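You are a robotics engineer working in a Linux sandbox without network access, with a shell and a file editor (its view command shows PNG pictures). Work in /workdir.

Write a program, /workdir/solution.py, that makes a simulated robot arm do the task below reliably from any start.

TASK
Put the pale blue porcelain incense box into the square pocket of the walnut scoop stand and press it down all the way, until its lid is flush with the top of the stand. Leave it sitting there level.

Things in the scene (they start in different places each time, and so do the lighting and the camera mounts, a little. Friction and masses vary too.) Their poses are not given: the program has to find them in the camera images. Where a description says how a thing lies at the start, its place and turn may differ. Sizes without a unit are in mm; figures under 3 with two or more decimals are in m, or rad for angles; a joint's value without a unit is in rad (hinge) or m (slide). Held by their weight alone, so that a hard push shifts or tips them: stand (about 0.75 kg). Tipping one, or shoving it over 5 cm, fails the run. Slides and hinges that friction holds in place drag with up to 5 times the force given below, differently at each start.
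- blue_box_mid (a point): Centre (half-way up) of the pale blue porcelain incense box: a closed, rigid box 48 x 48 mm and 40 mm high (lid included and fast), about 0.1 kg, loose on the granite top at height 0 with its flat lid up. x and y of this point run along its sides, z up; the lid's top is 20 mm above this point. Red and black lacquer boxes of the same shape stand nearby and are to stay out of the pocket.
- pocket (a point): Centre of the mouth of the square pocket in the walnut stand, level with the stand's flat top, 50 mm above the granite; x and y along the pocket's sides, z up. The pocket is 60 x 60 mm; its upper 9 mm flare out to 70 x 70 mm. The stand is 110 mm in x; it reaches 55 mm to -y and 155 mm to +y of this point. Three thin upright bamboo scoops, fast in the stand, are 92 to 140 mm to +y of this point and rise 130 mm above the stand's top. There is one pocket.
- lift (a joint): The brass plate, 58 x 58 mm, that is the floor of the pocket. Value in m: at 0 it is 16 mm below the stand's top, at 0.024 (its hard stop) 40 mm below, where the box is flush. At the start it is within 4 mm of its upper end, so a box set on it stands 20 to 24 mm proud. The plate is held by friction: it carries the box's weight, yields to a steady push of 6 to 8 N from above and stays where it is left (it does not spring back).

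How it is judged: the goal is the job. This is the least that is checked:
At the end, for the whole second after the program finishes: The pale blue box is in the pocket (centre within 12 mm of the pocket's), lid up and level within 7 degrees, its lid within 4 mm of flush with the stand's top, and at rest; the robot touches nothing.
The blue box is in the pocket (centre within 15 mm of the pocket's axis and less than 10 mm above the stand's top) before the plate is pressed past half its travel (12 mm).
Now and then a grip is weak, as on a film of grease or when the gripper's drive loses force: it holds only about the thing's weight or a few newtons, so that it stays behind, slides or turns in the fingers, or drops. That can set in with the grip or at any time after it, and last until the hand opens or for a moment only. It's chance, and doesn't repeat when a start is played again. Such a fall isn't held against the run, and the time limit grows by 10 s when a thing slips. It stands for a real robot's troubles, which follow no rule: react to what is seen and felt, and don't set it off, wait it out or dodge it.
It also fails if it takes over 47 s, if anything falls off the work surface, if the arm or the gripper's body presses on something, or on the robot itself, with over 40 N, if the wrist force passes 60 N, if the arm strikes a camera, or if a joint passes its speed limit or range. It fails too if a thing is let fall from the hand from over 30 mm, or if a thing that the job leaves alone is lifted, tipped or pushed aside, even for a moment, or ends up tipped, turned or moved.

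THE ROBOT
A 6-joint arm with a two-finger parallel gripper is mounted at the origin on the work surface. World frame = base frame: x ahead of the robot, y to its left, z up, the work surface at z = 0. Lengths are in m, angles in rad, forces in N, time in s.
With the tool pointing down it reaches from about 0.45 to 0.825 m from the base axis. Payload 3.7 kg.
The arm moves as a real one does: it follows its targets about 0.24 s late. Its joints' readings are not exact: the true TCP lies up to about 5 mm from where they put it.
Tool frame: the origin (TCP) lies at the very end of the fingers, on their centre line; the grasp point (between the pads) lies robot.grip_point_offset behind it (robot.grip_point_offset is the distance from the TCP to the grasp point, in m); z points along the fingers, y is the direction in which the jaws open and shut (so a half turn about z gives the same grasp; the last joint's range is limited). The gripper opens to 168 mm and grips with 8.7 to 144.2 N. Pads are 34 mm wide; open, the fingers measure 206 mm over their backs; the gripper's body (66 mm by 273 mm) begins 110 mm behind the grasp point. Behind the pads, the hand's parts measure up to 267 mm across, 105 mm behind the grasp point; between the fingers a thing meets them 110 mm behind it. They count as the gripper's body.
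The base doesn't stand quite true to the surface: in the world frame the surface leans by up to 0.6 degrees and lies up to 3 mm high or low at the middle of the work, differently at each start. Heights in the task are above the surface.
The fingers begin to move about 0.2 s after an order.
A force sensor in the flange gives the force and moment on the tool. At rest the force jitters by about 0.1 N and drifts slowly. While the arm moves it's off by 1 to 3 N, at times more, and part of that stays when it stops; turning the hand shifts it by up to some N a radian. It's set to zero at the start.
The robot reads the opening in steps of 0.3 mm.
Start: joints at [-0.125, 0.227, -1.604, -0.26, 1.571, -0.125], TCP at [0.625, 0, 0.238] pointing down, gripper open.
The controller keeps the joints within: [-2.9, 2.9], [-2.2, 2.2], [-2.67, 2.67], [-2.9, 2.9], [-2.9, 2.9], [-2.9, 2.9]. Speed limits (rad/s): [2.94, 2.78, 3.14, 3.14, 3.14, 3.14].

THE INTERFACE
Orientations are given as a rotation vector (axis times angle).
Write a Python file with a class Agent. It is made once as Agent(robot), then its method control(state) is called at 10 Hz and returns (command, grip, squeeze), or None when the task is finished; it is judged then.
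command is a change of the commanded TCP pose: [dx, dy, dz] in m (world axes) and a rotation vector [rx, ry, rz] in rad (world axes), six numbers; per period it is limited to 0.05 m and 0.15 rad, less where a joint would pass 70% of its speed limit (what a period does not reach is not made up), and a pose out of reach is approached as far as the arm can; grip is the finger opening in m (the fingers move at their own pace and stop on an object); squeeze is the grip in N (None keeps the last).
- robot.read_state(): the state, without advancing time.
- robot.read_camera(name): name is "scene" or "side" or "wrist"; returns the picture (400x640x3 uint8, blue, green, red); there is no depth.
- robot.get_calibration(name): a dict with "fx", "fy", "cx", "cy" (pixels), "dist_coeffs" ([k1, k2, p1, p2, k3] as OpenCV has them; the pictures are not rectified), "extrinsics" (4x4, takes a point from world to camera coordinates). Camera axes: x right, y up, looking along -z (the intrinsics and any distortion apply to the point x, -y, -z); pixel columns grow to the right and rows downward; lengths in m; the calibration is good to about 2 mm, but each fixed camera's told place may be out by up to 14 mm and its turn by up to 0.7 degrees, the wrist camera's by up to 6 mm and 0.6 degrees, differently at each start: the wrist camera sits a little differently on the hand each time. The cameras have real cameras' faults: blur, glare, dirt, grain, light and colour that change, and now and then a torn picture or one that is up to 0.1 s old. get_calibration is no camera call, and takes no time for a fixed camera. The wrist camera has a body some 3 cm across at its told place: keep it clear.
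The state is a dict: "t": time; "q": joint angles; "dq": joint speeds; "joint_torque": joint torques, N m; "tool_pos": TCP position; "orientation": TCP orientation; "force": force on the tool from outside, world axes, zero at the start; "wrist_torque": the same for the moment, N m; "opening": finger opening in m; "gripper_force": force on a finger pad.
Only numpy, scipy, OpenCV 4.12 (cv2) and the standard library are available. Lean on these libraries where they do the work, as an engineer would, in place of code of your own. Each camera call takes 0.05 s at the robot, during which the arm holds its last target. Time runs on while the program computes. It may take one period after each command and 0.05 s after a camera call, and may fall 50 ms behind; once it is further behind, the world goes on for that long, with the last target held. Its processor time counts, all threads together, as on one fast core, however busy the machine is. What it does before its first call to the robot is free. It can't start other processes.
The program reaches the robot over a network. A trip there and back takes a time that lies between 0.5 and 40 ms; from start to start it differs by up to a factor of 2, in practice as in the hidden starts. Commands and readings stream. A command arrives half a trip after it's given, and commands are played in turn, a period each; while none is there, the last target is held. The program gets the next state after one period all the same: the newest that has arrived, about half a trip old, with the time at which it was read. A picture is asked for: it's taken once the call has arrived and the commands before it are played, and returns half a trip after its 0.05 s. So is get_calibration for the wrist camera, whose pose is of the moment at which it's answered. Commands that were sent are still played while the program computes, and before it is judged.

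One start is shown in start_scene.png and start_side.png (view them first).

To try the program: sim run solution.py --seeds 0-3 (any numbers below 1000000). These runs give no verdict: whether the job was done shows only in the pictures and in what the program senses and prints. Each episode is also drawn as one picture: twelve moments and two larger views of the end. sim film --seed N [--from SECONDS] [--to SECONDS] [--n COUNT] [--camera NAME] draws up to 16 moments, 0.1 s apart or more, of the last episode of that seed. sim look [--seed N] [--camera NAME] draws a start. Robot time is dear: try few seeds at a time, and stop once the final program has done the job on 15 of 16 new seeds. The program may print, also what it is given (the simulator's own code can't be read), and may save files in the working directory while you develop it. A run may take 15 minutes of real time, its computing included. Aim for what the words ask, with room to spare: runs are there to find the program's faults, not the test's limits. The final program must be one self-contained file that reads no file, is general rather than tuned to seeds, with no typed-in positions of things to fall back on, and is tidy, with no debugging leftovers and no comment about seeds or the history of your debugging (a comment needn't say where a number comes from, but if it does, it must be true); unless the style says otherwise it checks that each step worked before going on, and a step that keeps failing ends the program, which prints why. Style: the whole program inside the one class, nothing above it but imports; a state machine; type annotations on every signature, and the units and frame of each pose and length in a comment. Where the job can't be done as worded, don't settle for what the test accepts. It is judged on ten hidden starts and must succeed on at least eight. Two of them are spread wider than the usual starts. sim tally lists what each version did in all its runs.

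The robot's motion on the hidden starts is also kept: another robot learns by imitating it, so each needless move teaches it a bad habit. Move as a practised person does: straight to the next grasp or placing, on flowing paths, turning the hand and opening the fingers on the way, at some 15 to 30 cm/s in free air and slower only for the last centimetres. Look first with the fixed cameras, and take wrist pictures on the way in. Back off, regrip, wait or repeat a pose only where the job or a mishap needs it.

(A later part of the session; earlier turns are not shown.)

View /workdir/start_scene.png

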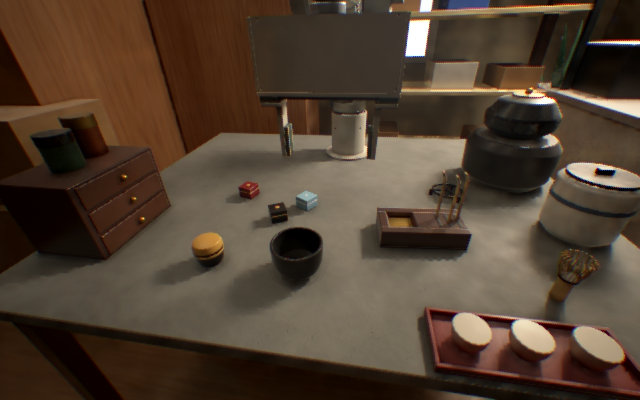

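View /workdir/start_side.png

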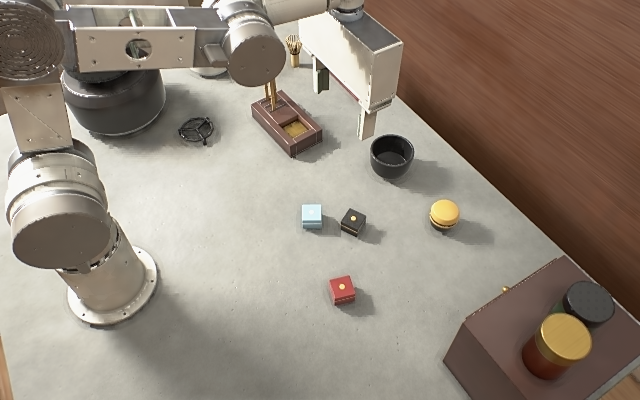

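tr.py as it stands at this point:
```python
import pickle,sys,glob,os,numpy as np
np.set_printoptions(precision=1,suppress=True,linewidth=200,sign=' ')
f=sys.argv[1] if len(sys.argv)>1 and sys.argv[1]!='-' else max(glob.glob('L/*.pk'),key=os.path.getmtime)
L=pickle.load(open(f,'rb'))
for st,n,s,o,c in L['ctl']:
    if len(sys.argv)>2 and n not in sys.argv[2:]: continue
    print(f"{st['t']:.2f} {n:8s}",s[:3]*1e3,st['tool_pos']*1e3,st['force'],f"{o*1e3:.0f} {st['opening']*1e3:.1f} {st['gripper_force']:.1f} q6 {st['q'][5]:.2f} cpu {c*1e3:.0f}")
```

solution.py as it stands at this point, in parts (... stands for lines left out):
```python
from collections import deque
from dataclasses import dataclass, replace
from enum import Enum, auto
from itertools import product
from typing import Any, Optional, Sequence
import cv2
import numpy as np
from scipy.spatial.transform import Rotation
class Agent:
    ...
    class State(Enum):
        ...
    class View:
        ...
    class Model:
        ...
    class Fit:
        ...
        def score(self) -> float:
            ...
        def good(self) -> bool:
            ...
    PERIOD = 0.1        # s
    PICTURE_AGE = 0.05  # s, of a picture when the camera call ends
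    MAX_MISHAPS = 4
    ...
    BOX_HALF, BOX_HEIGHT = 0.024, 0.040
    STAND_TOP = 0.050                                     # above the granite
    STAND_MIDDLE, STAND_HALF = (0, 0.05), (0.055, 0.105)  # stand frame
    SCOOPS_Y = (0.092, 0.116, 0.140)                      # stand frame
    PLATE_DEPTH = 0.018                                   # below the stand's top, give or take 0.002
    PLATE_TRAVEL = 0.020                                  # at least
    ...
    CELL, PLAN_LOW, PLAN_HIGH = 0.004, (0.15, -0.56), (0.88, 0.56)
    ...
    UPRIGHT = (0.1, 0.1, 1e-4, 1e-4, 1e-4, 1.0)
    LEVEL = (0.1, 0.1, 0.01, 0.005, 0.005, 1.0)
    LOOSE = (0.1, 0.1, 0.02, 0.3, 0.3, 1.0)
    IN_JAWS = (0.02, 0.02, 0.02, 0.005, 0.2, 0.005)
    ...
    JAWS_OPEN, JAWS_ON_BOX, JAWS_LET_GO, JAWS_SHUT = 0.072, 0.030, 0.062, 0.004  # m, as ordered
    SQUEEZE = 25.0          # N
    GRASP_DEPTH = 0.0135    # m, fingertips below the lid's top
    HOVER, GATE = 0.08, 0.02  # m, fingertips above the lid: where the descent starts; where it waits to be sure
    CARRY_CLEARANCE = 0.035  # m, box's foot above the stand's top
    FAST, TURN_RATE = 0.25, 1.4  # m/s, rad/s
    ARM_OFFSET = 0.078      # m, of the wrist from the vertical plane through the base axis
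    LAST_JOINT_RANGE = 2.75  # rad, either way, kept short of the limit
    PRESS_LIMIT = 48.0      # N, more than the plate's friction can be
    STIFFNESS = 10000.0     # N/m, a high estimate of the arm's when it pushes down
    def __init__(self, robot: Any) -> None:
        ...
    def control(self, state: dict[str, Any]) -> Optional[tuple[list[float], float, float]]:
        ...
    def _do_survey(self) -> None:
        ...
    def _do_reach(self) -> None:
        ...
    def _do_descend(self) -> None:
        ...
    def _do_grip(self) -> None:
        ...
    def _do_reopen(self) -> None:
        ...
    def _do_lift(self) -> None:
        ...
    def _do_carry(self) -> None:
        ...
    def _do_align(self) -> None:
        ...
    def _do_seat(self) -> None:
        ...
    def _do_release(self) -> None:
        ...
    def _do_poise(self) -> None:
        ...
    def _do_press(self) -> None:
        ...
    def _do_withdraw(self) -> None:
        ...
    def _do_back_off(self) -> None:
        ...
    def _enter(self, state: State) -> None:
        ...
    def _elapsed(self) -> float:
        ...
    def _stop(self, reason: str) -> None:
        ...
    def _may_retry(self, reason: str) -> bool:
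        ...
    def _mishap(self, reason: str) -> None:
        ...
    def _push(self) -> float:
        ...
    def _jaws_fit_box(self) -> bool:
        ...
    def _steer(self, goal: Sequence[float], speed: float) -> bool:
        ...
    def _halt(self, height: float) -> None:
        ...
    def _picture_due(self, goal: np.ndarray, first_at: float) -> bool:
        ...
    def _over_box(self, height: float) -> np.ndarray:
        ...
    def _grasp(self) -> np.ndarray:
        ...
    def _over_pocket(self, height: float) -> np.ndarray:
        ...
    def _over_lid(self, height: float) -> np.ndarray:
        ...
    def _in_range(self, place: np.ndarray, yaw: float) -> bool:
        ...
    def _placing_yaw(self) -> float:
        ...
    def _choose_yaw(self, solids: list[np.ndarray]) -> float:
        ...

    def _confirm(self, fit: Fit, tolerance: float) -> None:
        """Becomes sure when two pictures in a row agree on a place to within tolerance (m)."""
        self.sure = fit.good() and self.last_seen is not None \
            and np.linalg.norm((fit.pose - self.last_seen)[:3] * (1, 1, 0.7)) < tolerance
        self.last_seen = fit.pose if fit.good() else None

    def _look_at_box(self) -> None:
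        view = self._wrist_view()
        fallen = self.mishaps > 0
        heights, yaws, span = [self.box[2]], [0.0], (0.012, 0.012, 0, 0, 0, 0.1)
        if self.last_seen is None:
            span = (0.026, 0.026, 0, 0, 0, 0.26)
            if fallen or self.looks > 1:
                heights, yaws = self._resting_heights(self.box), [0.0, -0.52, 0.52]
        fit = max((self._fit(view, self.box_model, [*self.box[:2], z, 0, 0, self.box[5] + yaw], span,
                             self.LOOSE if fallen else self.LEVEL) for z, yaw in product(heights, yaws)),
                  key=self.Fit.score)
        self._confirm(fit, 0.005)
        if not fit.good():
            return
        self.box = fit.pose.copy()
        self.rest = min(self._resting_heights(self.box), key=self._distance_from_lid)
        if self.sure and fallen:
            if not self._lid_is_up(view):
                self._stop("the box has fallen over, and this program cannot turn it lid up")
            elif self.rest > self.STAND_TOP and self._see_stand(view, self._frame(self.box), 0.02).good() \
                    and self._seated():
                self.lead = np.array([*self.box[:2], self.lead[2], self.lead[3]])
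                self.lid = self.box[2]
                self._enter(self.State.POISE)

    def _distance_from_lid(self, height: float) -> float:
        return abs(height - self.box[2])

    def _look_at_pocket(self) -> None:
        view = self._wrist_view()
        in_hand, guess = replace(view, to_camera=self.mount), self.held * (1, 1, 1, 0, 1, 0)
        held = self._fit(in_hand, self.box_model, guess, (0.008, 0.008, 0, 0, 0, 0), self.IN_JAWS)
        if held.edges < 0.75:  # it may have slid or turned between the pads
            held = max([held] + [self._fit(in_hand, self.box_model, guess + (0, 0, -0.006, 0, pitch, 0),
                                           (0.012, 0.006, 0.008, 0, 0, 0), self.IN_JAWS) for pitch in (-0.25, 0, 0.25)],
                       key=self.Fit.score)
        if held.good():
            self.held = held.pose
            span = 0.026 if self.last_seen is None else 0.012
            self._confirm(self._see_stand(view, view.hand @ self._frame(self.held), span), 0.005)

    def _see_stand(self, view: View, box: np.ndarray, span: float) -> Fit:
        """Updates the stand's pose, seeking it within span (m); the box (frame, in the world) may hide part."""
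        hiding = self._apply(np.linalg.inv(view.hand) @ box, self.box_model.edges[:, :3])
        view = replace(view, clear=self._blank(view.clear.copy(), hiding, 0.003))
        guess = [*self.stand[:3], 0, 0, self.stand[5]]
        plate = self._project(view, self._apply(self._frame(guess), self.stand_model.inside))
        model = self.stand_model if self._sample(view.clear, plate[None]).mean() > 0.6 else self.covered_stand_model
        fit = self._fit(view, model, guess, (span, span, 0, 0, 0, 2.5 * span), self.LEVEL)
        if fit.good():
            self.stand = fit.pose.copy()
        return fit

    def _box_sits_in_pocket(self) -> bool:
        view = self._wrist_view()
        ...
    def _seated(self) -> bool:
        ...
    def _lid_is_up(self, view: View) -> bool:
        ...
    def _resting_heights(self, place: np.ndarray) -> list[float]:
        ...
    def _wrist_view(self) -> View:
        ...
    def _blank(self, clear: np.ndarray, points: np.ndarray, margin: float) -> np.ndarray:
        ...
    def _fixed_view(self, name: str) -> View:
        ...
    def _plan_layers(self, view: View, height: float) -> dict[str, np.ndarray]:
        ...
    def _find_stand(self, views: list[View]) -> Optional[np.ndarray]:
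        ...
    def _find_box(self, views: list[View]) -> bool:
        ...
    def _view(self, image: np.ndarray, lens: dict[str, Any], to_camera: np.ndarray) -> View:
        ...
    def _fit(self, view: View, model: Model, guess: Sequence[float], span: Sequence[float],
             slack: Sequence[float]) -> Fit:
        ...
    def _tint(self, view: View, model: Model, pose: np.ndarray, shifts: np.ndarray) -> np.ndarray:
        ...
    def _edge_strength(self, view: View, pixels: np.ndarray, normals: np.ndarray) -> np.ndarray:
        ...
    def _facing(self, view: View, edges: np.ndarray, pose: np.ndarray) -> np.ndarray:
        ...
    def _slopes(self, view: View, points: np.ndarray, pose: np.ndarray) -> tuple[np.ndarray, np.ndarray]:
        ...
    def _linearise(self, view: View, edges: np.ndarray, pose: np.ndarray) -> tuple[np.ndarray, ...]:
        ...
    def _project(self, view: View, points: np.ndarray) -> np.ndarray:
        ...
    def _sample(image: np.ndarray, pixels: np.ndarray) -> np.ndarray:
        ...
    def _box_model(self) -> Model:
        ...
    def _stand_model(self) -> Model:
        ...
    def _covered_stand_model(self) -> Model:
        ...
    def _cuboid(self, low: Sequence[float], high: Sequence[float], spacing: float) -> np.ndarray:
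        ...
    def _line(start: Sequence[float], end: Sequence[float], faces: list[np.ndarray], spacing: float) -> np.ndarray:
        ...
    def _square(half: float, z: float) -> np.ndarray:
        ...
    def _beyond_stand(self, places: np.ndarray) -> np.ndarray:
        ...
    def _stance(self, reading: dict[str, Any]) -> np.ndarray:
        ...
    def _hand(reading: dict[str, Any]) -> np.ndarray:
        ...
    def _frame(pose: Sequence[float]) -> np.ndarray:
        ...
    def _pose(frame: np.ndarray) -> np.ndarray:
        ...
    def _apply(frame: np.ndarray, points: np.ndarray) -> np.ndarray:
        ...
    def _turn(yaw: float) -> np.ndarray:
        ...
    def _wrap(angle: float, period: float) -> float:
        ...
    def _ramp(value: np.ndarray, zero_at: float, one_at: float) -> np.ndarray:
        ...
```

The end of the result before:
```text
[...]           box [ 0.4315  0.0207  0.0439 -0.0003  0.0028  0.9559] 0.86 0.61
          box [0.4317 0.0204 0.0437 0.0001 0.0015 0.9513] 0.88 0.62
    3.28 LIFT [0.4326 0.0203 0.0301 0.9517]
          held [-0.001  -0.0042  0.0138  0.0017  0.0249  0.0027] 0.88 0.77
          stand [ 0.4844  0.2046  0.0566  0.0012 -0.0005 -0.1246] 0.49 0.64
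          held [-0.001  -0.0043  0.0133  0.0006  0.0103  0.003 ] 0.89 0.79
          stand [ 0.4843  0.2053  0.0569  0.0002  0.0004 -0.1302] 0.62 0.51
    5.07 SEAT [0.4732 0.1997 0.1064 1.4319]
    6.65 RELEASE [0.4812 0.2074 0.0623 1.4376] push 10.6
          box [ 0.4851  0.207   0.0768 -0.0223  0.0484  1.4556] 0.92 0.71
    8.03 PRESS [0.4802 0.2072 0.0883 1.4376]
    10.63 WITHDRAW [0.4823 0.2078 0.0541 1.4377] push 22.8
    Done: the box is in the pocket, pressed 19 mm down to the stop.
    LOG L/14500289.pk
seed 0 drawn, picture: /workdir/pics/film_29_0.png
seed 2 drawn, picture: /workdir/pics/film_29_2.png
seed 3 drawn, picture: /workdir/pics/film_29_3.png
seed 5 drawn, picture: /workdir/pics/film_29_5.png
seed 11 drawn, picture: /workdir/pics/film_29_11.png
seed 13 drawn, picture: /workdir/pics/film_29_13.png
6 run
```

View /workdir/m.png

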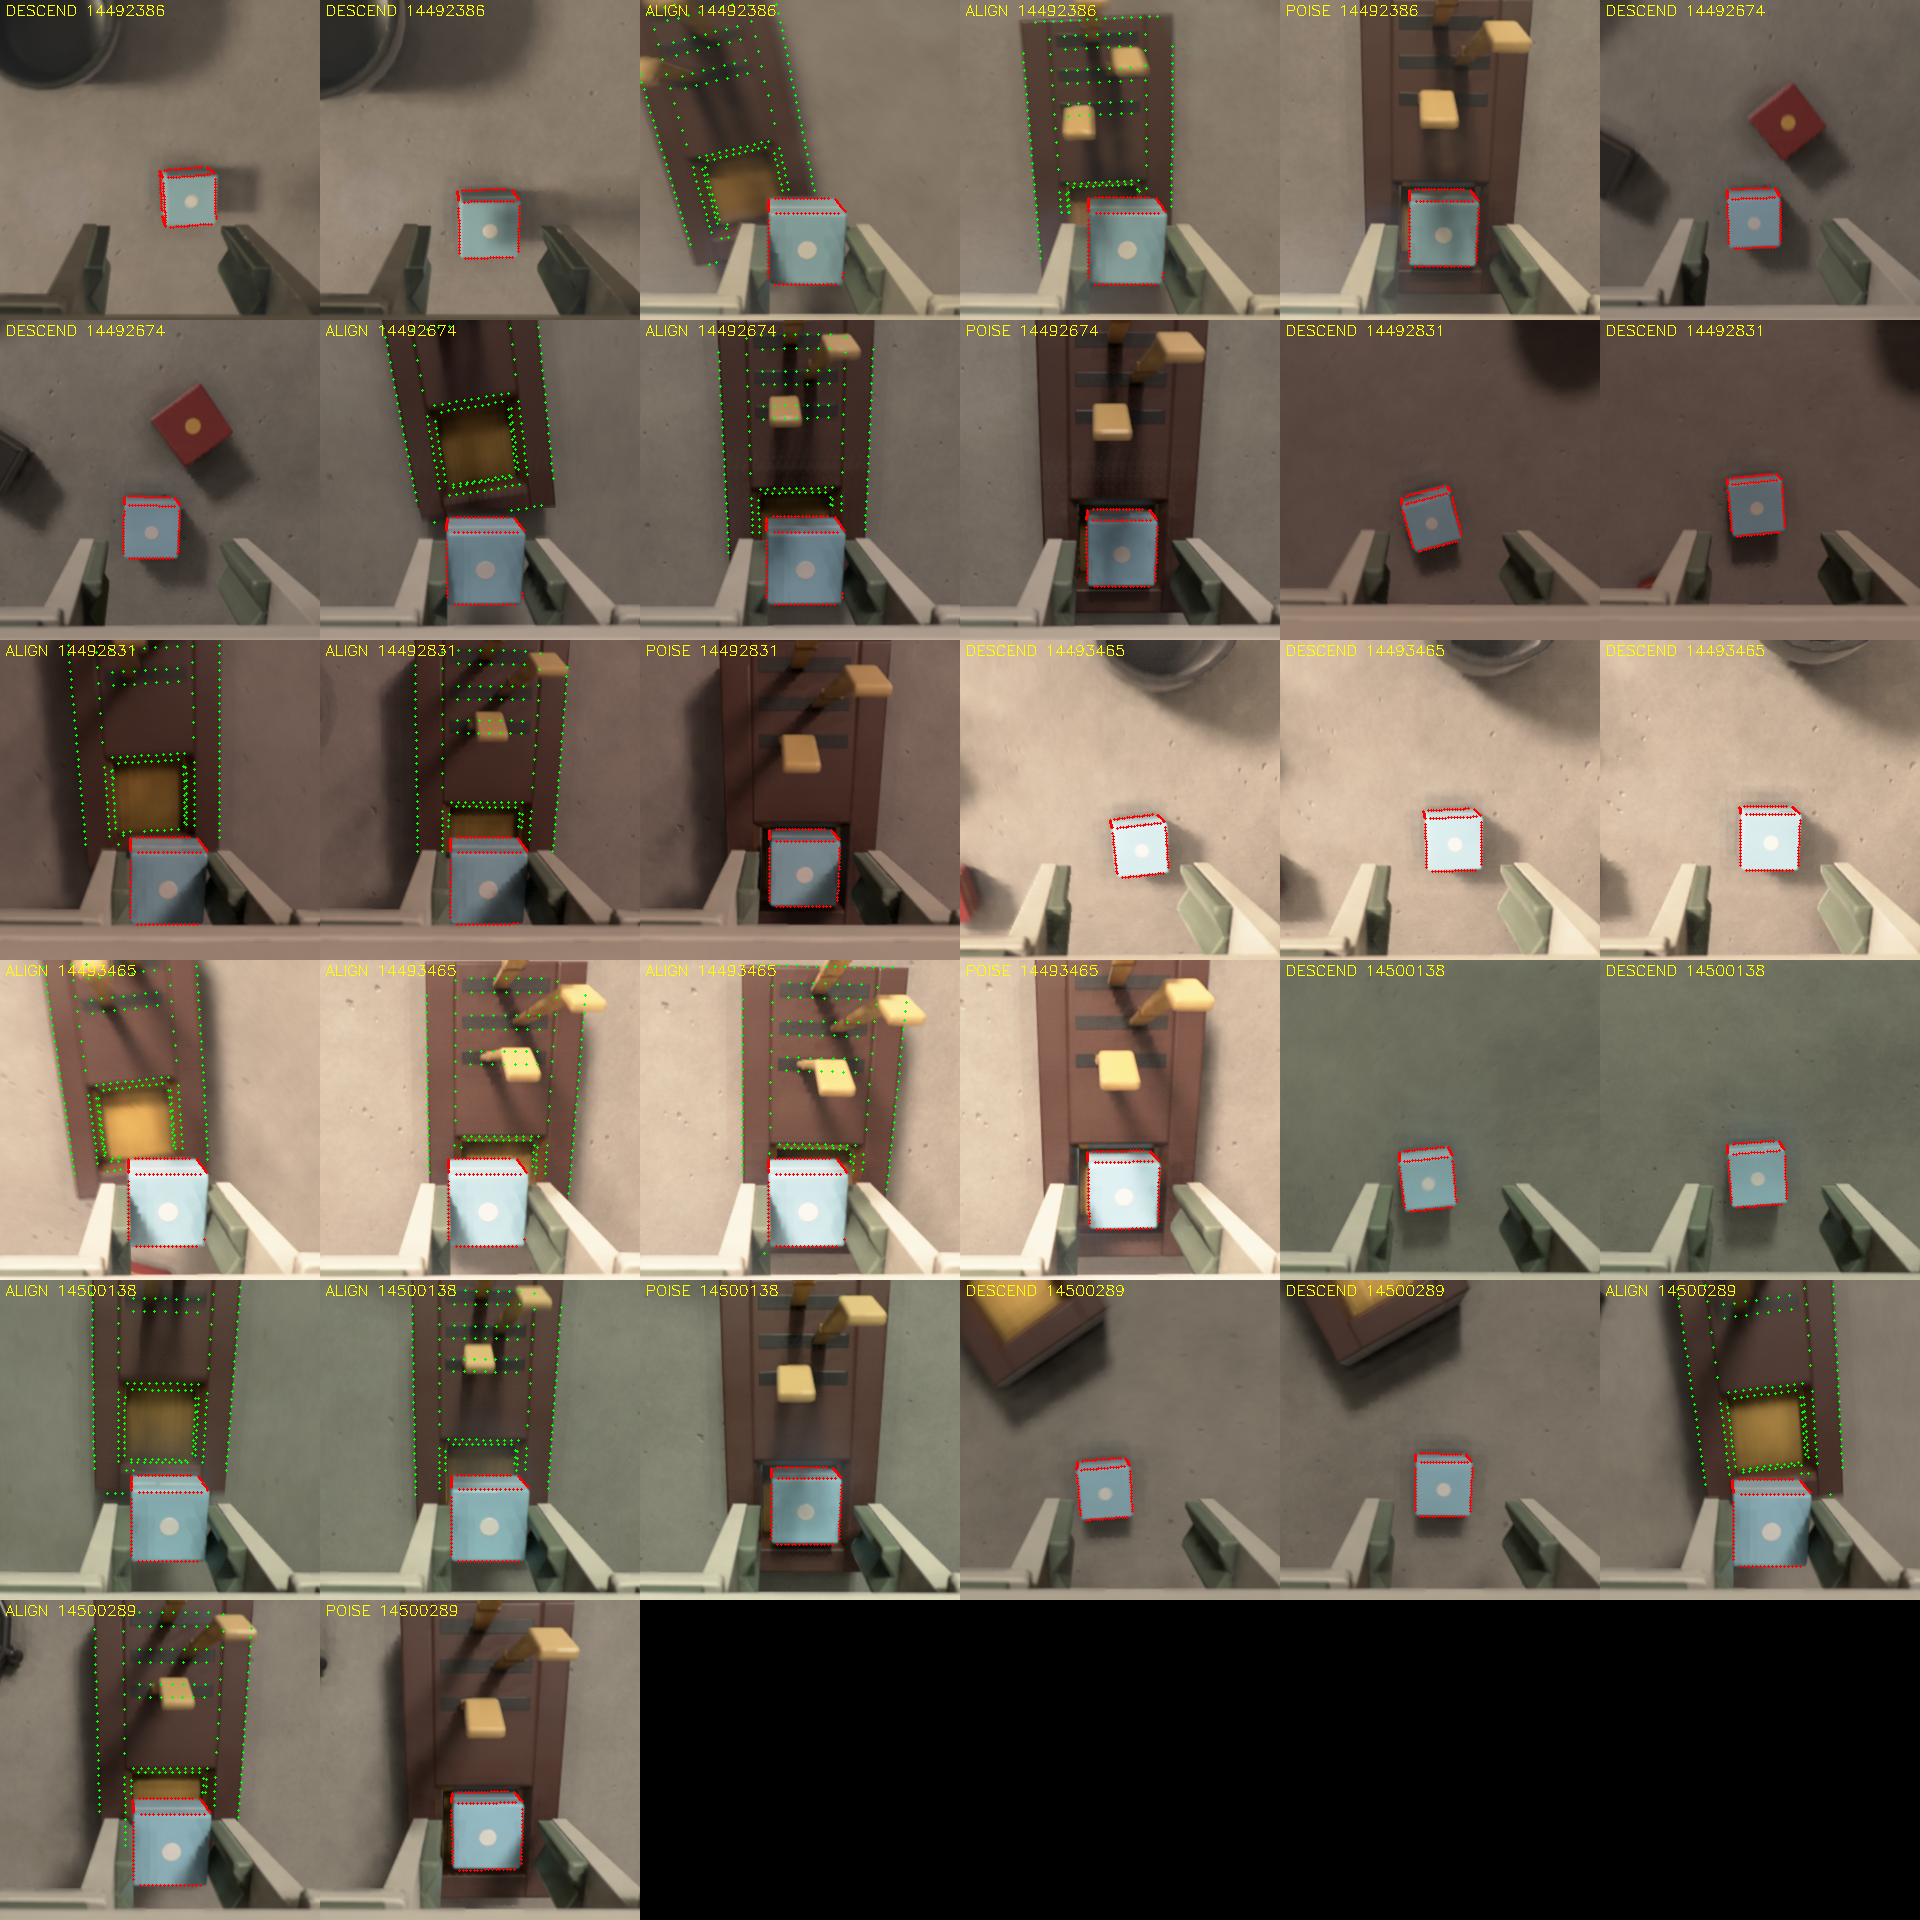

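```bash
cd /workdir; python3 - <<'E'
s=open('solution.py').read()
def rep(a,b):
    global s
    assert s.count(a)==1,(s.count(a),a)
    s=s.replace(a,b)
def between(a,b,new):
    global s
    i=s.index(a); j=s.index(b,i); s=s[:i]+new+s[j:]
between("    def _look_at_box","    def _see_stand",'''    def _look_at_box(self) -> None:
        view = self._wrist_view()
        fallen = self.mishaps > 0
        guesses = [self.box * (1, 1, 1, 0, 0, 1)]
        if self.last_seen is None:
            turns = (0.0, -0.52, 0.52) if fallen or self.looks > 1 else (0.0,)
            places = [self._bluest(view, np.array([*self.box[:2], z, 0, 0, self.box[5]]))
                      for z in self._resting_heights(self.box)]
            guesses = [place + (0, 0, 0, 0, 0, turn) for place, turn in product(places, turns)]
        fit = max((self._fit(view, self.box_model, guess, (0.013, 0.013, 0, 0, 0, 0.26),
                             self.LOOSE if fallen else self.LEVEL) for guess in guesses), key=self.Fit.score)
        self._confirm(fit, 0.005)
        if not fit.good():
            return
        if not fallen:
            self.stand[:2] += fit.pose[:2] - self.box[:2]  # the fixed cameras misplace both much alike
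        self.box = fit.pose.copy()
        heights = self._resting_heights(self.box)
        self.rest = heights[np.argmin(np.abs(np.subtract(heights, self.box[2])))]
        if self.sure and fallen:
            if not self._lid_is_up(view):
                self._stop("the box has fallen over, and this program cannot turn it lid up")
            elif self.rest > self.STAND_TOP and self._see_stand(view, self._frame(self.box), 0.02).good() \\
                    and self._seated():
                self.lead = np.array([*self.box[:2], *self.lead[2:]])
                self.lid = self.box[2]
                self._enter(self.State.POISE)

    def _bluest(self, view: View, pose: np.ndarray) -> np.ndarray:
        """The box's pose (world frame), slid by up to 0.045 m to where the picture's colours suit it best."""
        steps = np.linspace(-0.045, 0.045, 31)
        shifts = np.array([(x, y, 0, 0, 0, 0) for x, y in product(steps, steps)])
        tint = self._tint(view, self.box_model, pose, shifts)
        return pose + shifts[tint >= tint.max() - 0.03].mean(0)

    def _look_at_pocket(self) -> None:
        view = self._wrist_view()
        in_hand, guess = replace(view, to_camera=self.mount), self.held * (1, 1, 1, 0, 1, 0)
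        held = self._fit(in_hand, self.box_model, guess, (0.008, 0.008, 0, 0, 0, 0), self.IN_JAWS)
        if held.edges < 0.72:  # it may have slid or turned between the pads
            moved = max((self._fit(in_hand, self.box_model, guess + (0, 0, -0.006, 0, pitch, 0),
                                   (0.012, 0.006, 0.008, 0, 0, 0), self.IN_JAWS) for pitch in (-0.25, 0.0, 0.25)),
                        key=self.Fit.score)
            held = moved if moved.score() > held.score() + 0.06 else held
        if held.good():
            self.held = held.pose
            span = 0.024 if self.last_seen is None else 0.012
            self._confirm(self._see_stand(view, view.hand @ self._frame(self.held), span), 0.005)

''')
open('solution.py','w').write(s)
E
cat > inj.py <<'E'

_W = Agent
class Agent(_W):
    k = 0
    def inject(s, st, out):
        if out is None: return out
        n = s.state.name
        if s.k == 0 and n in ('LIFT','CARRY','ALIGN','SEAT'):
            d = np.linalg.norm(s.here[:2] - s.stand[:2])
            if COND: s.k = 1; print('INJECT', st['t'], s.here, d)
        if 1 <= s.k <= 2:
            s.k += 1; return out[0], 0.053, out[2]
        return out
E
inj(){ sed "s/COND/$2/" inj.py | cat solution.py wrap.py - > inj_$1.py; sim run inj_$1.py --seeds $1; }
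inj 6 "n=='LIFT'"; inj 7 "d<0.27"; inj 8 "d<0.1"; inj 9 "n=='SEAT'"
```

```text
seed 6: ran (22.07 s, 0.41 s of it while the program computed)
  peaks (forces smoothed over 0.04 s; joint_speed as a share of its limit): {'wrist_N': 29.34, 'joint_speed': 0.48}
  printed:
    0.03 REACH [ 0.6246  0.0001  0.238  -0.    ] [ 0.5716 -0.087   0.04   -0.      0.      1.8828] [ 0.6294  0.2185  0.05   -0.      0.     -0.0548]
          box [ 0.5706 -0.1009  0.0356  0.002   0.0015  1.9929] 0.75 0.59
          box [ 0.572  -0.0939  0.0404 -0.     -0.      1.9193] 0.80 0.59
          box [ 0.5721 -0.0934  0.0405 -0.0003 -0.0001  1.9208] 0.80 0.58
    3.82 LIFT [ 0.573  -0.0936  0.0282  1.9208]
    INJECT 3.8167 [ 0.573  -0.0936  0.0282  1.9208] 0.3108876507088342
    4.4 s: the box slipped out of the fingers; trying again.
    5.12 REACH [ 0.5742 -0.0855  0.1193  1.9098] [ 0.5722 -0.0845  0.04   -0.      0.      1.9097] [ 0.6299  0.212   0.05   -0.      0.     -0.0548]
          box [ 0.573  -0.0915  0.0434 -0.0029 -0.0178  1.9371] 0.84 0.59
          box [ 0.5726 -0.0918  0.0427 -0.0043 -0.0307  1.9054] 0.64 0.59
          box [ 0.5724 -0.0907  0.0441  0.0045  0.0102  1.9362] 0.78 0.58
    7.35 LIFT [ 0.5734 -0.0908  0.0306  1.9362]
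    7.8 s: the box slipped out of the fingers; trying again.
    8.65 REACH [ 0.5734 -0.0909  0.1193  1.9362] [ 0.5718 -0.0836  0.04   -0.      0.      1.8786] [ 0.6299  0.212   0.05   -0.      0.     -0.0548]
          box [ 0.573  -0.0903  0.0417 -0.0153 -0.0215  1.9401] 0.83 0.59
          box [ 0.5729 -0.09    0.0427 -0.0069 -0.0208  1.9437] 0.84 0.59
    10.88 LIFT [ 0.5739 -0.0902  0.0297  1.9436]
          held [ 0.0029 -0.0017  0.0174  0.0001  0.0235  0.0018] 0.86 0.68
          held [ 0.0027 -0.0015  0.0171  0.0004  0.0194  0.0025] 0.83 0.67
          stand [ 0.6266  0.2134  0.0589 -0.0002 -0.0002 -0.0763] 0.65 0.51
    13.12 SEAT [0.6285 0.2015 0.1119 1.5251]
    14.72 RELEASE [0.6255 0.2115 0.0606 1.492 ] push 9.7
          box [ 0.6285  0.215   0.0814 -0.0309  0.0824  1.5158] 0.85 0.67
    16.12 PRESS [0.6252 0.2114 0.0906 1.4921]
    20.02 WITHDRAW [0.6276 0.212  0.0557 1.4921] push 23.1
    Done: the box is in the pocket, pressed 19 mm down to the stop.
    LOG L/14553420.pk
seed 6 drawn, picture: /workdir/pics/film_30_6.png
1 run
seed 7: ran (19.44 s, 0.27 s of it while the program computed)
  peaks (forces smoothed over 0.04 s; joint_speed as a share of its limit): {'wrist_N': 27.59, 'joint_speed': 0.51}
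  printed:
    0.02 REACH [0.6248 0.     0.2383 0.    ] [ 0.4155 -0.1823  0.04    0.      0.      1.4013] [ 0.5899  0.0934  0.05    0.      0.     -0.1345]
          box [ 0.4297 -0.1934  0.0404 -0.0009  0.0022  1.4151] 0.80 0.60
          box [ 0.4298 -0.1933  0.04   -0.0006  0.0026  1.4164] 0.82 0.60
    3.58 LIFT [ 0.4306 -0.1937  0.0277  1.4165]
    INJECT 4.6833 [ 0.4633 -0.1431  0.1131  1.4187] 0.26581793970568046
    5.3 s: the box slipped out of the fingers; trying again.
    5.98 REACH [0.5769 0.0378 0.1202 1.4317] [ 0.4892 -0.0694  0.04   -0.      0.      1.4519] [ 0.6042  0.0823  0.05    0.      0.     -0.1345]
          box [ 0.5049 -0.0771  0.0458 -0.0227  0.053   1.4823] 0.82 0.59
          box [ 0.505  -0.0769  0.0463  0.0084  0.0501  1.4679] 0.82 0.59
          box [ 0.5049 -0.0776  0.0452 -0.0226  0.0426  1.4827] 0.80 0.59
          box [ 0.5007 -0.0826  0.039  -0.0078  0.043   1.4787] 0.85 0.59
          box [ 0.5058 -0.081   0.0365 -0.0076  0.0289  1.4719] 0.85 0.59
          box [ 0.5047 -0.0812  0.0403 -0.0211 -0.0192  1.482 ] 0.87 0.60
    9.00 LIFT [ 0.5053 -0.0814  0.0276  1.482 ]
          held [ 0.0008  0.0013  0.0143  0.0003 -0.0204  0.0028] 0.88 0.71
          held [ 0.0026  0.0014  0.0157 -0.0008  0.0115  0.0006] 0.87 0.72
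    10.74 SEAT [0.5991 0.0744 0.1093 1.4391]
    12.53 RELEASE [0.6049 0.0806 0.0585 1.4261] push 10.8
          box [ 0.6076  0.0828  0.0748 -0.0141  0.0319  1.4332] 0.93 0.69
    13.91 PRESS [0.6035 0.0807 0.0867 1.4264]
    17.41 WITHDRAW [0.6061 0.0807 0.056  1.4261] push 21.5
    Done: the box is in the pocket, pressed 18 mm down to the stop.
    LOG L/14576305.pk
seed 7 drawn, picture: /workdir/pics/film_31_7.png
1 run
seed 8: ran (9.19 s, 0.53 s of it while the program computed)
  peaks (forces smoothed over 0.04 s; joint_speed as a share of its limit): {'wrist_N': 6.82, 'joint_speed': 0.47}
  printed:
    0.03 REACH [ 0.6249  0.      0.2384 -0.    ] [ 0.6288 -0.0582  0.04   -0.      0.      0.8344] [ 0.491   0.1782  0.05   -0.      0.      0.1422]
          box [ 0.6312 -0.0506  0.0268  0.0006  0.0026  0.8814] 0.86 0.57
          box [ 0.63   -0.0445  0.0395  0.0004  0.0029  0.7784] 0.88 0.61
          box [ 0.6301 -0.0448  0.0388  0.0004  0.0025  0.7854] 0.88 0.61
    3.00 LIFT [ 0.6307 -0.0449  0.0268  0.7854]
    INJECT 4.6 [0.5391 0.1138 0.1138 1.402 ] 0.09087603444908525
          held [-0.0017  0.0015  0.0136 -0.001  -0.0252 -0.0006] 0.85 0.72
          stand [ 0.4834  0.1949  0.0517  0.0002 -0.0005  0.1463] 0.38 0.62
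          held [ 0.0021  0.009   0.0099  0.0005 -0.0241 -0.0003] 0.39 0.52
          held [ 0.0076  0.007   0.0007  0.0001 -0.2479  0.0008] 0.48 0.65
          held [ 0.0117  0.0073  0.0023 -0.     -0.0068  0.0001] 0.43 0.65
          held [ 0.0065  0.0092  0.0143  0.      0.175  -0.0003] 0.53 0.56
          stand [ 0.4849  0.1889  0.0538 -0.0016 -0.0002  0.1356] 0.52 0.52
    5.4 s: the box slipped out of the fingers; trying again.
    6.11 REACH [0.4877 0.1946 0.1194 1.7151] [0.4933 0.1808 0.081  0.     0.     1.2088] [ 0.4849  0.1889  0.0538 -0.0016 -0.0002  0.1356]
          box [ 0.4737  0.1811  0.0406  0.0041 -0.0015  1.3809] 0.66 0.57
          box [ 0.4737  0.181   0.0404  0.0023 -0.0008  1.3835] 0.65 0.57
    Giving up: the box has fallen over, and this program cannot turn it lid up.
    LOG L/14590328.pk
seed 8 drawn, picture: /workdir/pics/film_32_8.png
1 run
seed 9: ran (15.14 s, 0.55 s of it while the program computed)
  peaks (forces smoothed over 0.04 s; joint_speed as a share of its limit): {'wrist_N': 30.64, 'joint_speed': 0.53}
  printed:
    0.03 REACH [0.6248 0.     0.2383 0.    ] [ 0.5356 -0.1296  0.04   -0.      0.      1.4291] [ 0.6211  0.0889  0.05   -0.      0.      0.1425]
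          box [ 0.5476 -0.1371  0.0398 -0.0007  0.0024  1.4558] 0.82 0.55
          box [ 0.5483 -0.1369  0.04   -0.0003  0.0027  1.4622] 0.85 0.55
    3.39 LIFT [ 0.5485 -0.137   0.0273  1.4622]
          held [-0.0005 -0.0035  0.0122  0.0003  0.0264  0.0014] 0.85 0.67
          stand [ 0.6398  0.0952  0.0527  0.0013 -0.0008  0.1352] 0.55 0.55
          held [-0.0004 -0.0034  0.0128  0.001   0.007   0.0022] 0.87 0.65
          stand [0.6363 0.0864 0.0536 0.0007 0.0006 0.1315] 0.66 0.46
          held [-0.0003 -0.0034  0.0132  0.0011  0.0078  0.0024] 0.88 0.66
          stand [0.6361 0.0854 0.0544 0.0008 0.0002 0.1308] 0.68 0.50
    5.74 SEAT [0.6351 0.0924 0.0952 1.7064]
    INJECT 5.7417 [0.6351 0.0924 0.0952 1.7064] 0.007090854579310416
    6.4 s: the box slipped out of the fingers; trying again.
    7.53 REACH [0.6342 0.0856 0.1165 1.6992] [ 0.6379  0.0798  0.081   0.     -0.      1.693 ] [0.6361 0.0854 0.0544 0.0008 0.0002 0.1308]
          box [0.6398 0.08   0.0726 0.     0.0108 1.6978] 0.91 0.62
          box [0.6398 0.08   0.0728 0.0003 0.0107 1.6968] 0.91 0.62
          box [ 0.6398  0.08    0.0728 -0.0004  0.011   1.6969] 0.91 0.62
          box [0.6396 0.0804 0.0734 0.0028 0.0131 1.6952] 0.92 0.63
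          stand [ 0.6364  0.0861  0.0537  0.0002 -0.0004  0.1337] 0.69 0.49
          box [0.6403 0.0801 0.0755 0.0079 0.0044 1.6915] 0.91 0.63
    9.20 PRESS [0.64   0.0802 0.1315 1.6938]
    13.10 WITHDRAW [0.6422 0.0805 0.0516 1.6941] push 23.1
    Done: the box is in the pocket, pressed 20 mm down to the stop.
    LOG L/14607437.pk
seed 9 drawn, picture: /workdir/pics/film_33_9.png
1 run
```

```bash
cd /workdir; python3 fits.py 1.5 L/14590328.pk; python3 tr.py L/14553420.pk | sed -n '58,72p'; python3 tr.py L/14607437.pk | sed -n '45,100p'
```

View /workdir/m.png

```text
6.85 GRIP     [572.4 -90.7  29.2] [572.6 -90.1  36.3] [-4.7 -2.5  0. ] 30 72.0 0.0 q6 -2.23 cpu 0
6.95 GRIP     [572.4 -90.7  29.2] [572.5 -90.4  32.5] [-4.7 -2.5  0.2] 30 72.0 0.0 q6 -2.23 cpu 0
7.05 GRIP     [572.4 -90.7  29.2] [572.8 -90.6  31.1] [-5.3 -2.4  0.3] 30 72.0 0.0 q6 -2.23 cpu 0
7.15 GRIP     [572.4 -90.7  29.2] [573.2 -90.7  30.8] [-4.9 -2.9  0.6] 30 67.8 0.0 q6 -2.23 cpu 0
7.25 GRIP     [572.4 -90.7  29.2] [573.3 -90.8  30.7] [-5.  -2.8  0.5] 30 53.8 0.0 q6 -2.23 cpu 0
7.35 LIFT     [572.4 -90.7  35.8] [573.4 -90.8  30.6] [-6.6 -2.4  5.6] 30 48.0 25.0 q6 -2.23 cpu 0
7.45 LIFT     [572.4 -90.7  49.2] [573.4 -90.8  30.5] [-7.1 -2.3  7.9] 30 48.0 25.0 q6 -2.23 cpu 0
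7.55 LIFT     [572.4 -90.7  69.2] [573.  -90.7  30.4] [-3.9 -3.3  0.3] 30 48.0 4.2 q6 -2.23 cpu 0
7.65 LIFT     [572.4 -90.7  89.2] [570.8 -90.1  32.3] [-4.7 -2.5 -2.3] 30 48.0 3.5 q6 -2.23 cpu 0
7.75 CARRY    [572.4 -90.7 103.3] [570.7 -90.   41.7] [-4.7 -3.3 -2.2] 30 48.0 3.5 q6 -2.23 cpu 0
7.85 BACK_OFF [572.4 -90.7 103.3] [571.8 -90.4  57.7] [-4.8 -2.7 -0.3] 72 33.4 0.0 q6 -2.23 cpu 0
7.95 BACK_OFF [572.4 -90.7 103.3] [573.  -90.8  76.2] [-4.7 -3.1  0.3] 72 30.4 0.0 q6 -2.23 cpu 1
8.05 BACK_OFF [572.4 -90.7 108.9] [574.4 -91.2  92.5] [-4.5 -3.1  1.7] 72 30.1 0.0 q6 -2.23 cpu 0
8.15 BACK_OFF [572.4 -90.7 114.4] [574.5 -91.2 100.8] [-5.2 -3.1  1.8] 72 34.4 0.0 q6 -2.23 cpu 0
8.25 BACK_OFF [572.4 -90.7 120. ] [572.9 -90.7 102.1] [-4.1 -2.6 -1.3] 72 48.0 0.0 q6 -2.23 cpu 0
4.99 ALIGN    [ 634.2   83.8  105.4] [ 615.3   32.4  112.6] [-1.6  2.2 -1.4] 30 48.0 25.0 q6 -1.73 cpu 63
5.24 ALIGN    [ 634.8   88.    99.5] [ 629.2   71.4  109.6] [-1.   4.1 -2.1] 30 48.0 25.0 q6 -1.71 cpu 0
5.34 ALIGN    [ 635.6   92.8   95.7] [ 631.2   75.7  109. ] [-1.5  2.  -1.4] 30 48.0 25.0 q6 -1.71 cpu 0
5.44 ALIGN    [ 636.    95.6   93.6] [ 633.2   79.3  107.6] [-1.5  2.  -0.7] 30 48.0 25.0 q6 -1.71 cpu 1
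5.54 ALIGN    [ 635.3   93.8   93.1] [ 634.4   83.8  103.4] [-1.4  2.1 -0.8] 30 48.0 25.0 q6 -1.70 cpu 35
5.74 SEAT     [ 634.1   90.2   93.2] [ 635.1   92.4   95.2] [-1.3  2.4 -1.7] 30 48.0 25.0 q6 -1.68 cpu 33
5.93 SEAT     [ 633.    86.6   90.6] [ 636.3   94.2   94.6] [-2.3  2.1 -1.3] 30 48.0 25.0 q6 -1.68 cpu 0
6.03 SEAT     [ 632.7   85.6   86.4] [ 636.2   94.    94.3] [-1.8  3.4 -1. ] 30 48.0 25.0 q6 -1.68 cpu 0
6.13 SEAT     [ 632.7   85.6   80.4] [ 635.    92.    93.1] [-1.9  3.1 -0.4] 30 51.1 0.0 q6 -1.68 cpu 0
6.23 SEAT     [ 632.7   85.6   75.4] [ 634.3   89.1   91.8] [-1.4  2.1 -0.7] 30 52.9 0.0 q6 -1.68 cpu 0
6.33 SEAT     [ 632.7   85.6   71.5] [ 634.2   86.9   89.8] [-2.2  2.1  0.2] 30 48.6 0.0 q6 -1.69 cpu 1
6.43 BACK_OFF [ 632.7   85.6   85.1] [ 633.8   86.    85.1] [-1.5  2.7 -0.1] 72 35.3 0.0 q6 -1.69 cpu 0
6.53 BACK_OFF [ 632.7   85.6   85.1] [ 633.    85.8   79.1] [-1.8  3.1 -0.5] 72 30.7 0.0 q6 -1.69 cpu 0
6.63 BACK_OFF [ 632.7   85.6   85.1] [ 631.8   85.8   75.2] [-1.8  3.2 -2.1] 72 30.1 0.0 q6 -1.69 cpu 0
6.73 BACK_OFF [ 632.7   85.6   85.1] [ 631.2   85.7   77.6] [-2.7  2.4 -1.6] 72 34.4 0.0 q6 -1.69 cpu 0
6.83 BACK_OFF [ 632.7   85.6   85.1] [ 632.8   85.7   83. ] [-1.9  2.7  0.1] 72 48.3 0.0 q6 -1.69 cpu 0
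6.93 BACK_OFF [ 632.7   85.6   91.7] [ 633.4   85.7   85.4] [-1.6  2.2  0.1] 72 63.5 0.0 q6 -1.69 cpu 0
7.03 BACK_OFF [ 632.7   85.6  103.4] [ 632.9   85.6   85.2] [-2.3  2.2 -1. ] 72 70.8 0.0 q6 -1.69 cpu 0
7.13 BACK_OFF [ 632.7   85.6  115. ] [ 632.3   85.6   85.2] [-1.9  2.6 -2. ] 72 71.7 0.0 q6 -1.69 cpu 0
7.23 BACK_OFF [ 632.7   85.6  120. ] [ 631.8   85.6   88.5] [-2.   2.8 -2.8] 72 72.0 0.0 q6 -1.69 cpu 0
7.33 BACK_OFF [ 632.7   85.6  120. ] [ 632.3   85.6   97.2] [-1.7  1.7 -1. ] 72 72.0 0.0 q6 -1.69 cpu 0
7.43 SURVEY   [ 632.7   85.6  120. ] [ 633.5   85.6  108.4] [-1.8  2.3  0.1] 72 72.0 0.0 q6 -1.69 cpu 0
7.53 REACH    [ 633.7   84.4  128.2] [ 634.2   85.6  116.5] [-1.9  2.6  0.7] 72 72.0 0.0 q6 -1.69 cpu 128
7.87 DESCEND  [ 635.5   82.5  141.9] [ 632.5   85.6  118.9] [-1.7  2.5 -0.9] 72 72.0 0.0 q6 -1.69 cpu 0
7.97 DESCEND  [ 637.3   80.6  151.5] [ 632.3   85.5  119.9] [-1.8  2.5 -1.7] 72 72.0 0.0 q6 -1.69 cpu 217
8.35 POISE    [ 638.6   80.   153. ] [ 636.1   82.6  141.6] [-2.5  2.1 -0.5] 72 72.0 0.0 q6 -1.69 cpu 75
8.61 POISE    [ 639.1   80.2  145. ] [ 637.1   81.1  148.6] [-2.1  2.9  0. ] 4 72.0 0.0 q6 -1.69 cpu 31
8.80 POISE    [ 639.6   80.4  137. ] [ 638.1   80.4  152.1] [-2.   2.7 -0.4] 4 72.0 0.0 q6 -1.69 cpu 0
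8.90 POISE    [ 639.6   80.4  125. ] [ 638.7   80.2  152.4] [-2.1  2.7 -0.8] 4 72.0 0.0 q6 -1.69 cpu 0
9.00 POISE    [ 639.6   80.4  113. ] [ 640.3   80.2  149.9] [-1.5  2.9  0.9] 4 67.8 0.0 q6 -1.69 cpu 0
9.10 POISE    [ 639.6   80.4  101. ] [ 640.3   80.2  142.2] [-2.3  2.6  0.4] 4 53.8 0.0 q6 -1.69 cpu 0
9.20 PRESS    [ 639.6   80.4   92.1] [ 640.    80.2  131.5] [-2.   2.4  0.2] 4 38.3 0.0 q6 -1.69 cpu 0
9.30 PRESS    [ 639.6   80.4   85.9] [ 639.7   80.2  119.9] [-1.8  2.8 -0.6] 4 22.8 0.0 q6 -1.69 cpu 0
9.40 PRESS    [ 639.6   80.4   82.4] [ 639.5   80.2  108.4] [-1.8  2.7 -0.8] 4 8.2 0.0 q6 -1.69 cpu 0
9.50 PRESS    [ 639.6   80.4   79.3] [ 639.3   80.2   98.4] [-2.2  1.9 -1.2] 4 4.6 0.0 q6 -1.69 cpu 0
9.60 PRESS    [ 639.6   80.4   77.2] [ 639.3   80.2   90.9] [-2.4  2.6 -0.8] 4 4.0 0.0 q6 -1.69 cpu 0
9.70 PRESS    [ 639.6   80.4   76. ] [ 639.6   80.2   86.1] [-2.   2.4 -0.2] 4 4.0 0.0 q6 -1.69 cpu 0
9.80 PRESS    [ 639.6   80.4   74.8] [ 639.9   80.2   82.7] [-1.7  2.2  0.1] 4 4.0 0.0 q6 -1.69 cpu 0
9.90 PRESS    [ 639.6   80.4   73.6] [ 639.9   80.2   80. ] [-1.3  2.4  0.3] 4 4.0 0.0 q6 -1.69 cpu 0
10.00 PRESS    [ 639.6   80.4   72.4] [ 639.9   80.2   77.9] [-1.9  2.9 -0.6] 4 4.0 0.0 q6 -1.69 cpu 0
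10.10 PRESS    [ 639.6   80.4   71.2] [ 639.9   80.2   76.4] [-2.1  2.3 -0.2] 4 4.0 0.0 q6 -1.69 cpu 0
10.20 PRESS    [ 639.6   80.4   70. ] [ 639.9   80.4   75. ] [-2.   2.6  0.3] 4 4.0 0.0 q6 -1.69 cpu 0
10.30 PRESS    [ 639.6   80.4   68.8] [ 639.9   80.4   73.7] [-1.7  2.4 -0.2] 4 4.0 0.0 q6 -1.69 cpu 0
10.40 PRESS    [ 639.6   80.4   67.6] [ 639.8   80.4   72.3] [-1.7  2.5 -0.5] 4 4.0 0.0 q6 -1.69 cpu 0
10.50 PRESS    [ 639.6   80.4   66.5] [ 640.6   80.4   72. ] [-3.9  2.8  9.4] 4 4.0 4.8 q6 -1.69 cpu 0
10.60 PRESS    [ 639.6   80.4   65.6] [ 641.1   80.4   71.4] [-3.8  2.8  9.8] 4 4.0 4.9 q6 -1.69 cpu 0
10.70 PRESS    [ 639.6   80.4   64.8] [ 641.1   80.4   70.2] [-3.4  2.7  9.6] 4 4.0 4.9 q6 -1.69 cpu 0
10.80 PRESS    [ 639.6   80.4   64. ] [ 641.1   80.4   69.1] [-3.1  2.4  9.6] 4 4.0 4.9 q6 -1.69 cpu 1
10.90 PRESS    [ 639.6   80.4   63.2] [ 641.1   80.4   68. ] [-3.   2.4  9.9] 4 4.0 4.9 q6 -1.69 cpu 0
11.00 PRESS    [ 639.6   80.4   62.4] [ 641.1   80.4   67.1] [-3.1  2.4  9.7] 4 4.0 4.9 q6 -1.69 cpu 0
11.10 PRESS    [ 639.6   80.4   61.6] [ 641.1   80.4   66.3] [-3.3  2.2  9.7] 4 4.0 4.9 q6 -1.69 cpu 0
11.20 PRESS    [ 639.6   80.4   60.8] [ 641.1   80.4   65.5] [-3.2  1.8  9.7] 4 4.0 4.9 q6 -1.69 cpu 0
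11.30 PRESS    [ 639.6   80.4   60. ] [ 641.1   80.4   64.7] [-3.5  2.  10. ] 4 4.0 4.9 q6 -1.69 cpu 0
11.40 PRESS    [ 639.6   80.4   59.2] [ 641.1   80.4   63.9] [-3.3  1.8  9.9] 4 4.0 4.9 q6 -1.69 cpu 0
11.50 PRESS    [ 639.6   80.4   58.4] [ 641.1   80.4   63.1] [-3.4  1.7  9.9] 4 4.0 4.9 q6 -1.69 cpu 0
11.60 PRESS    [ 639.6   80.4   57.6] [ 641.1   80.4   62.3] [-3.6  1.5  9.6] 4 4.0 4.9 q6 -1.69 cpu 1
```

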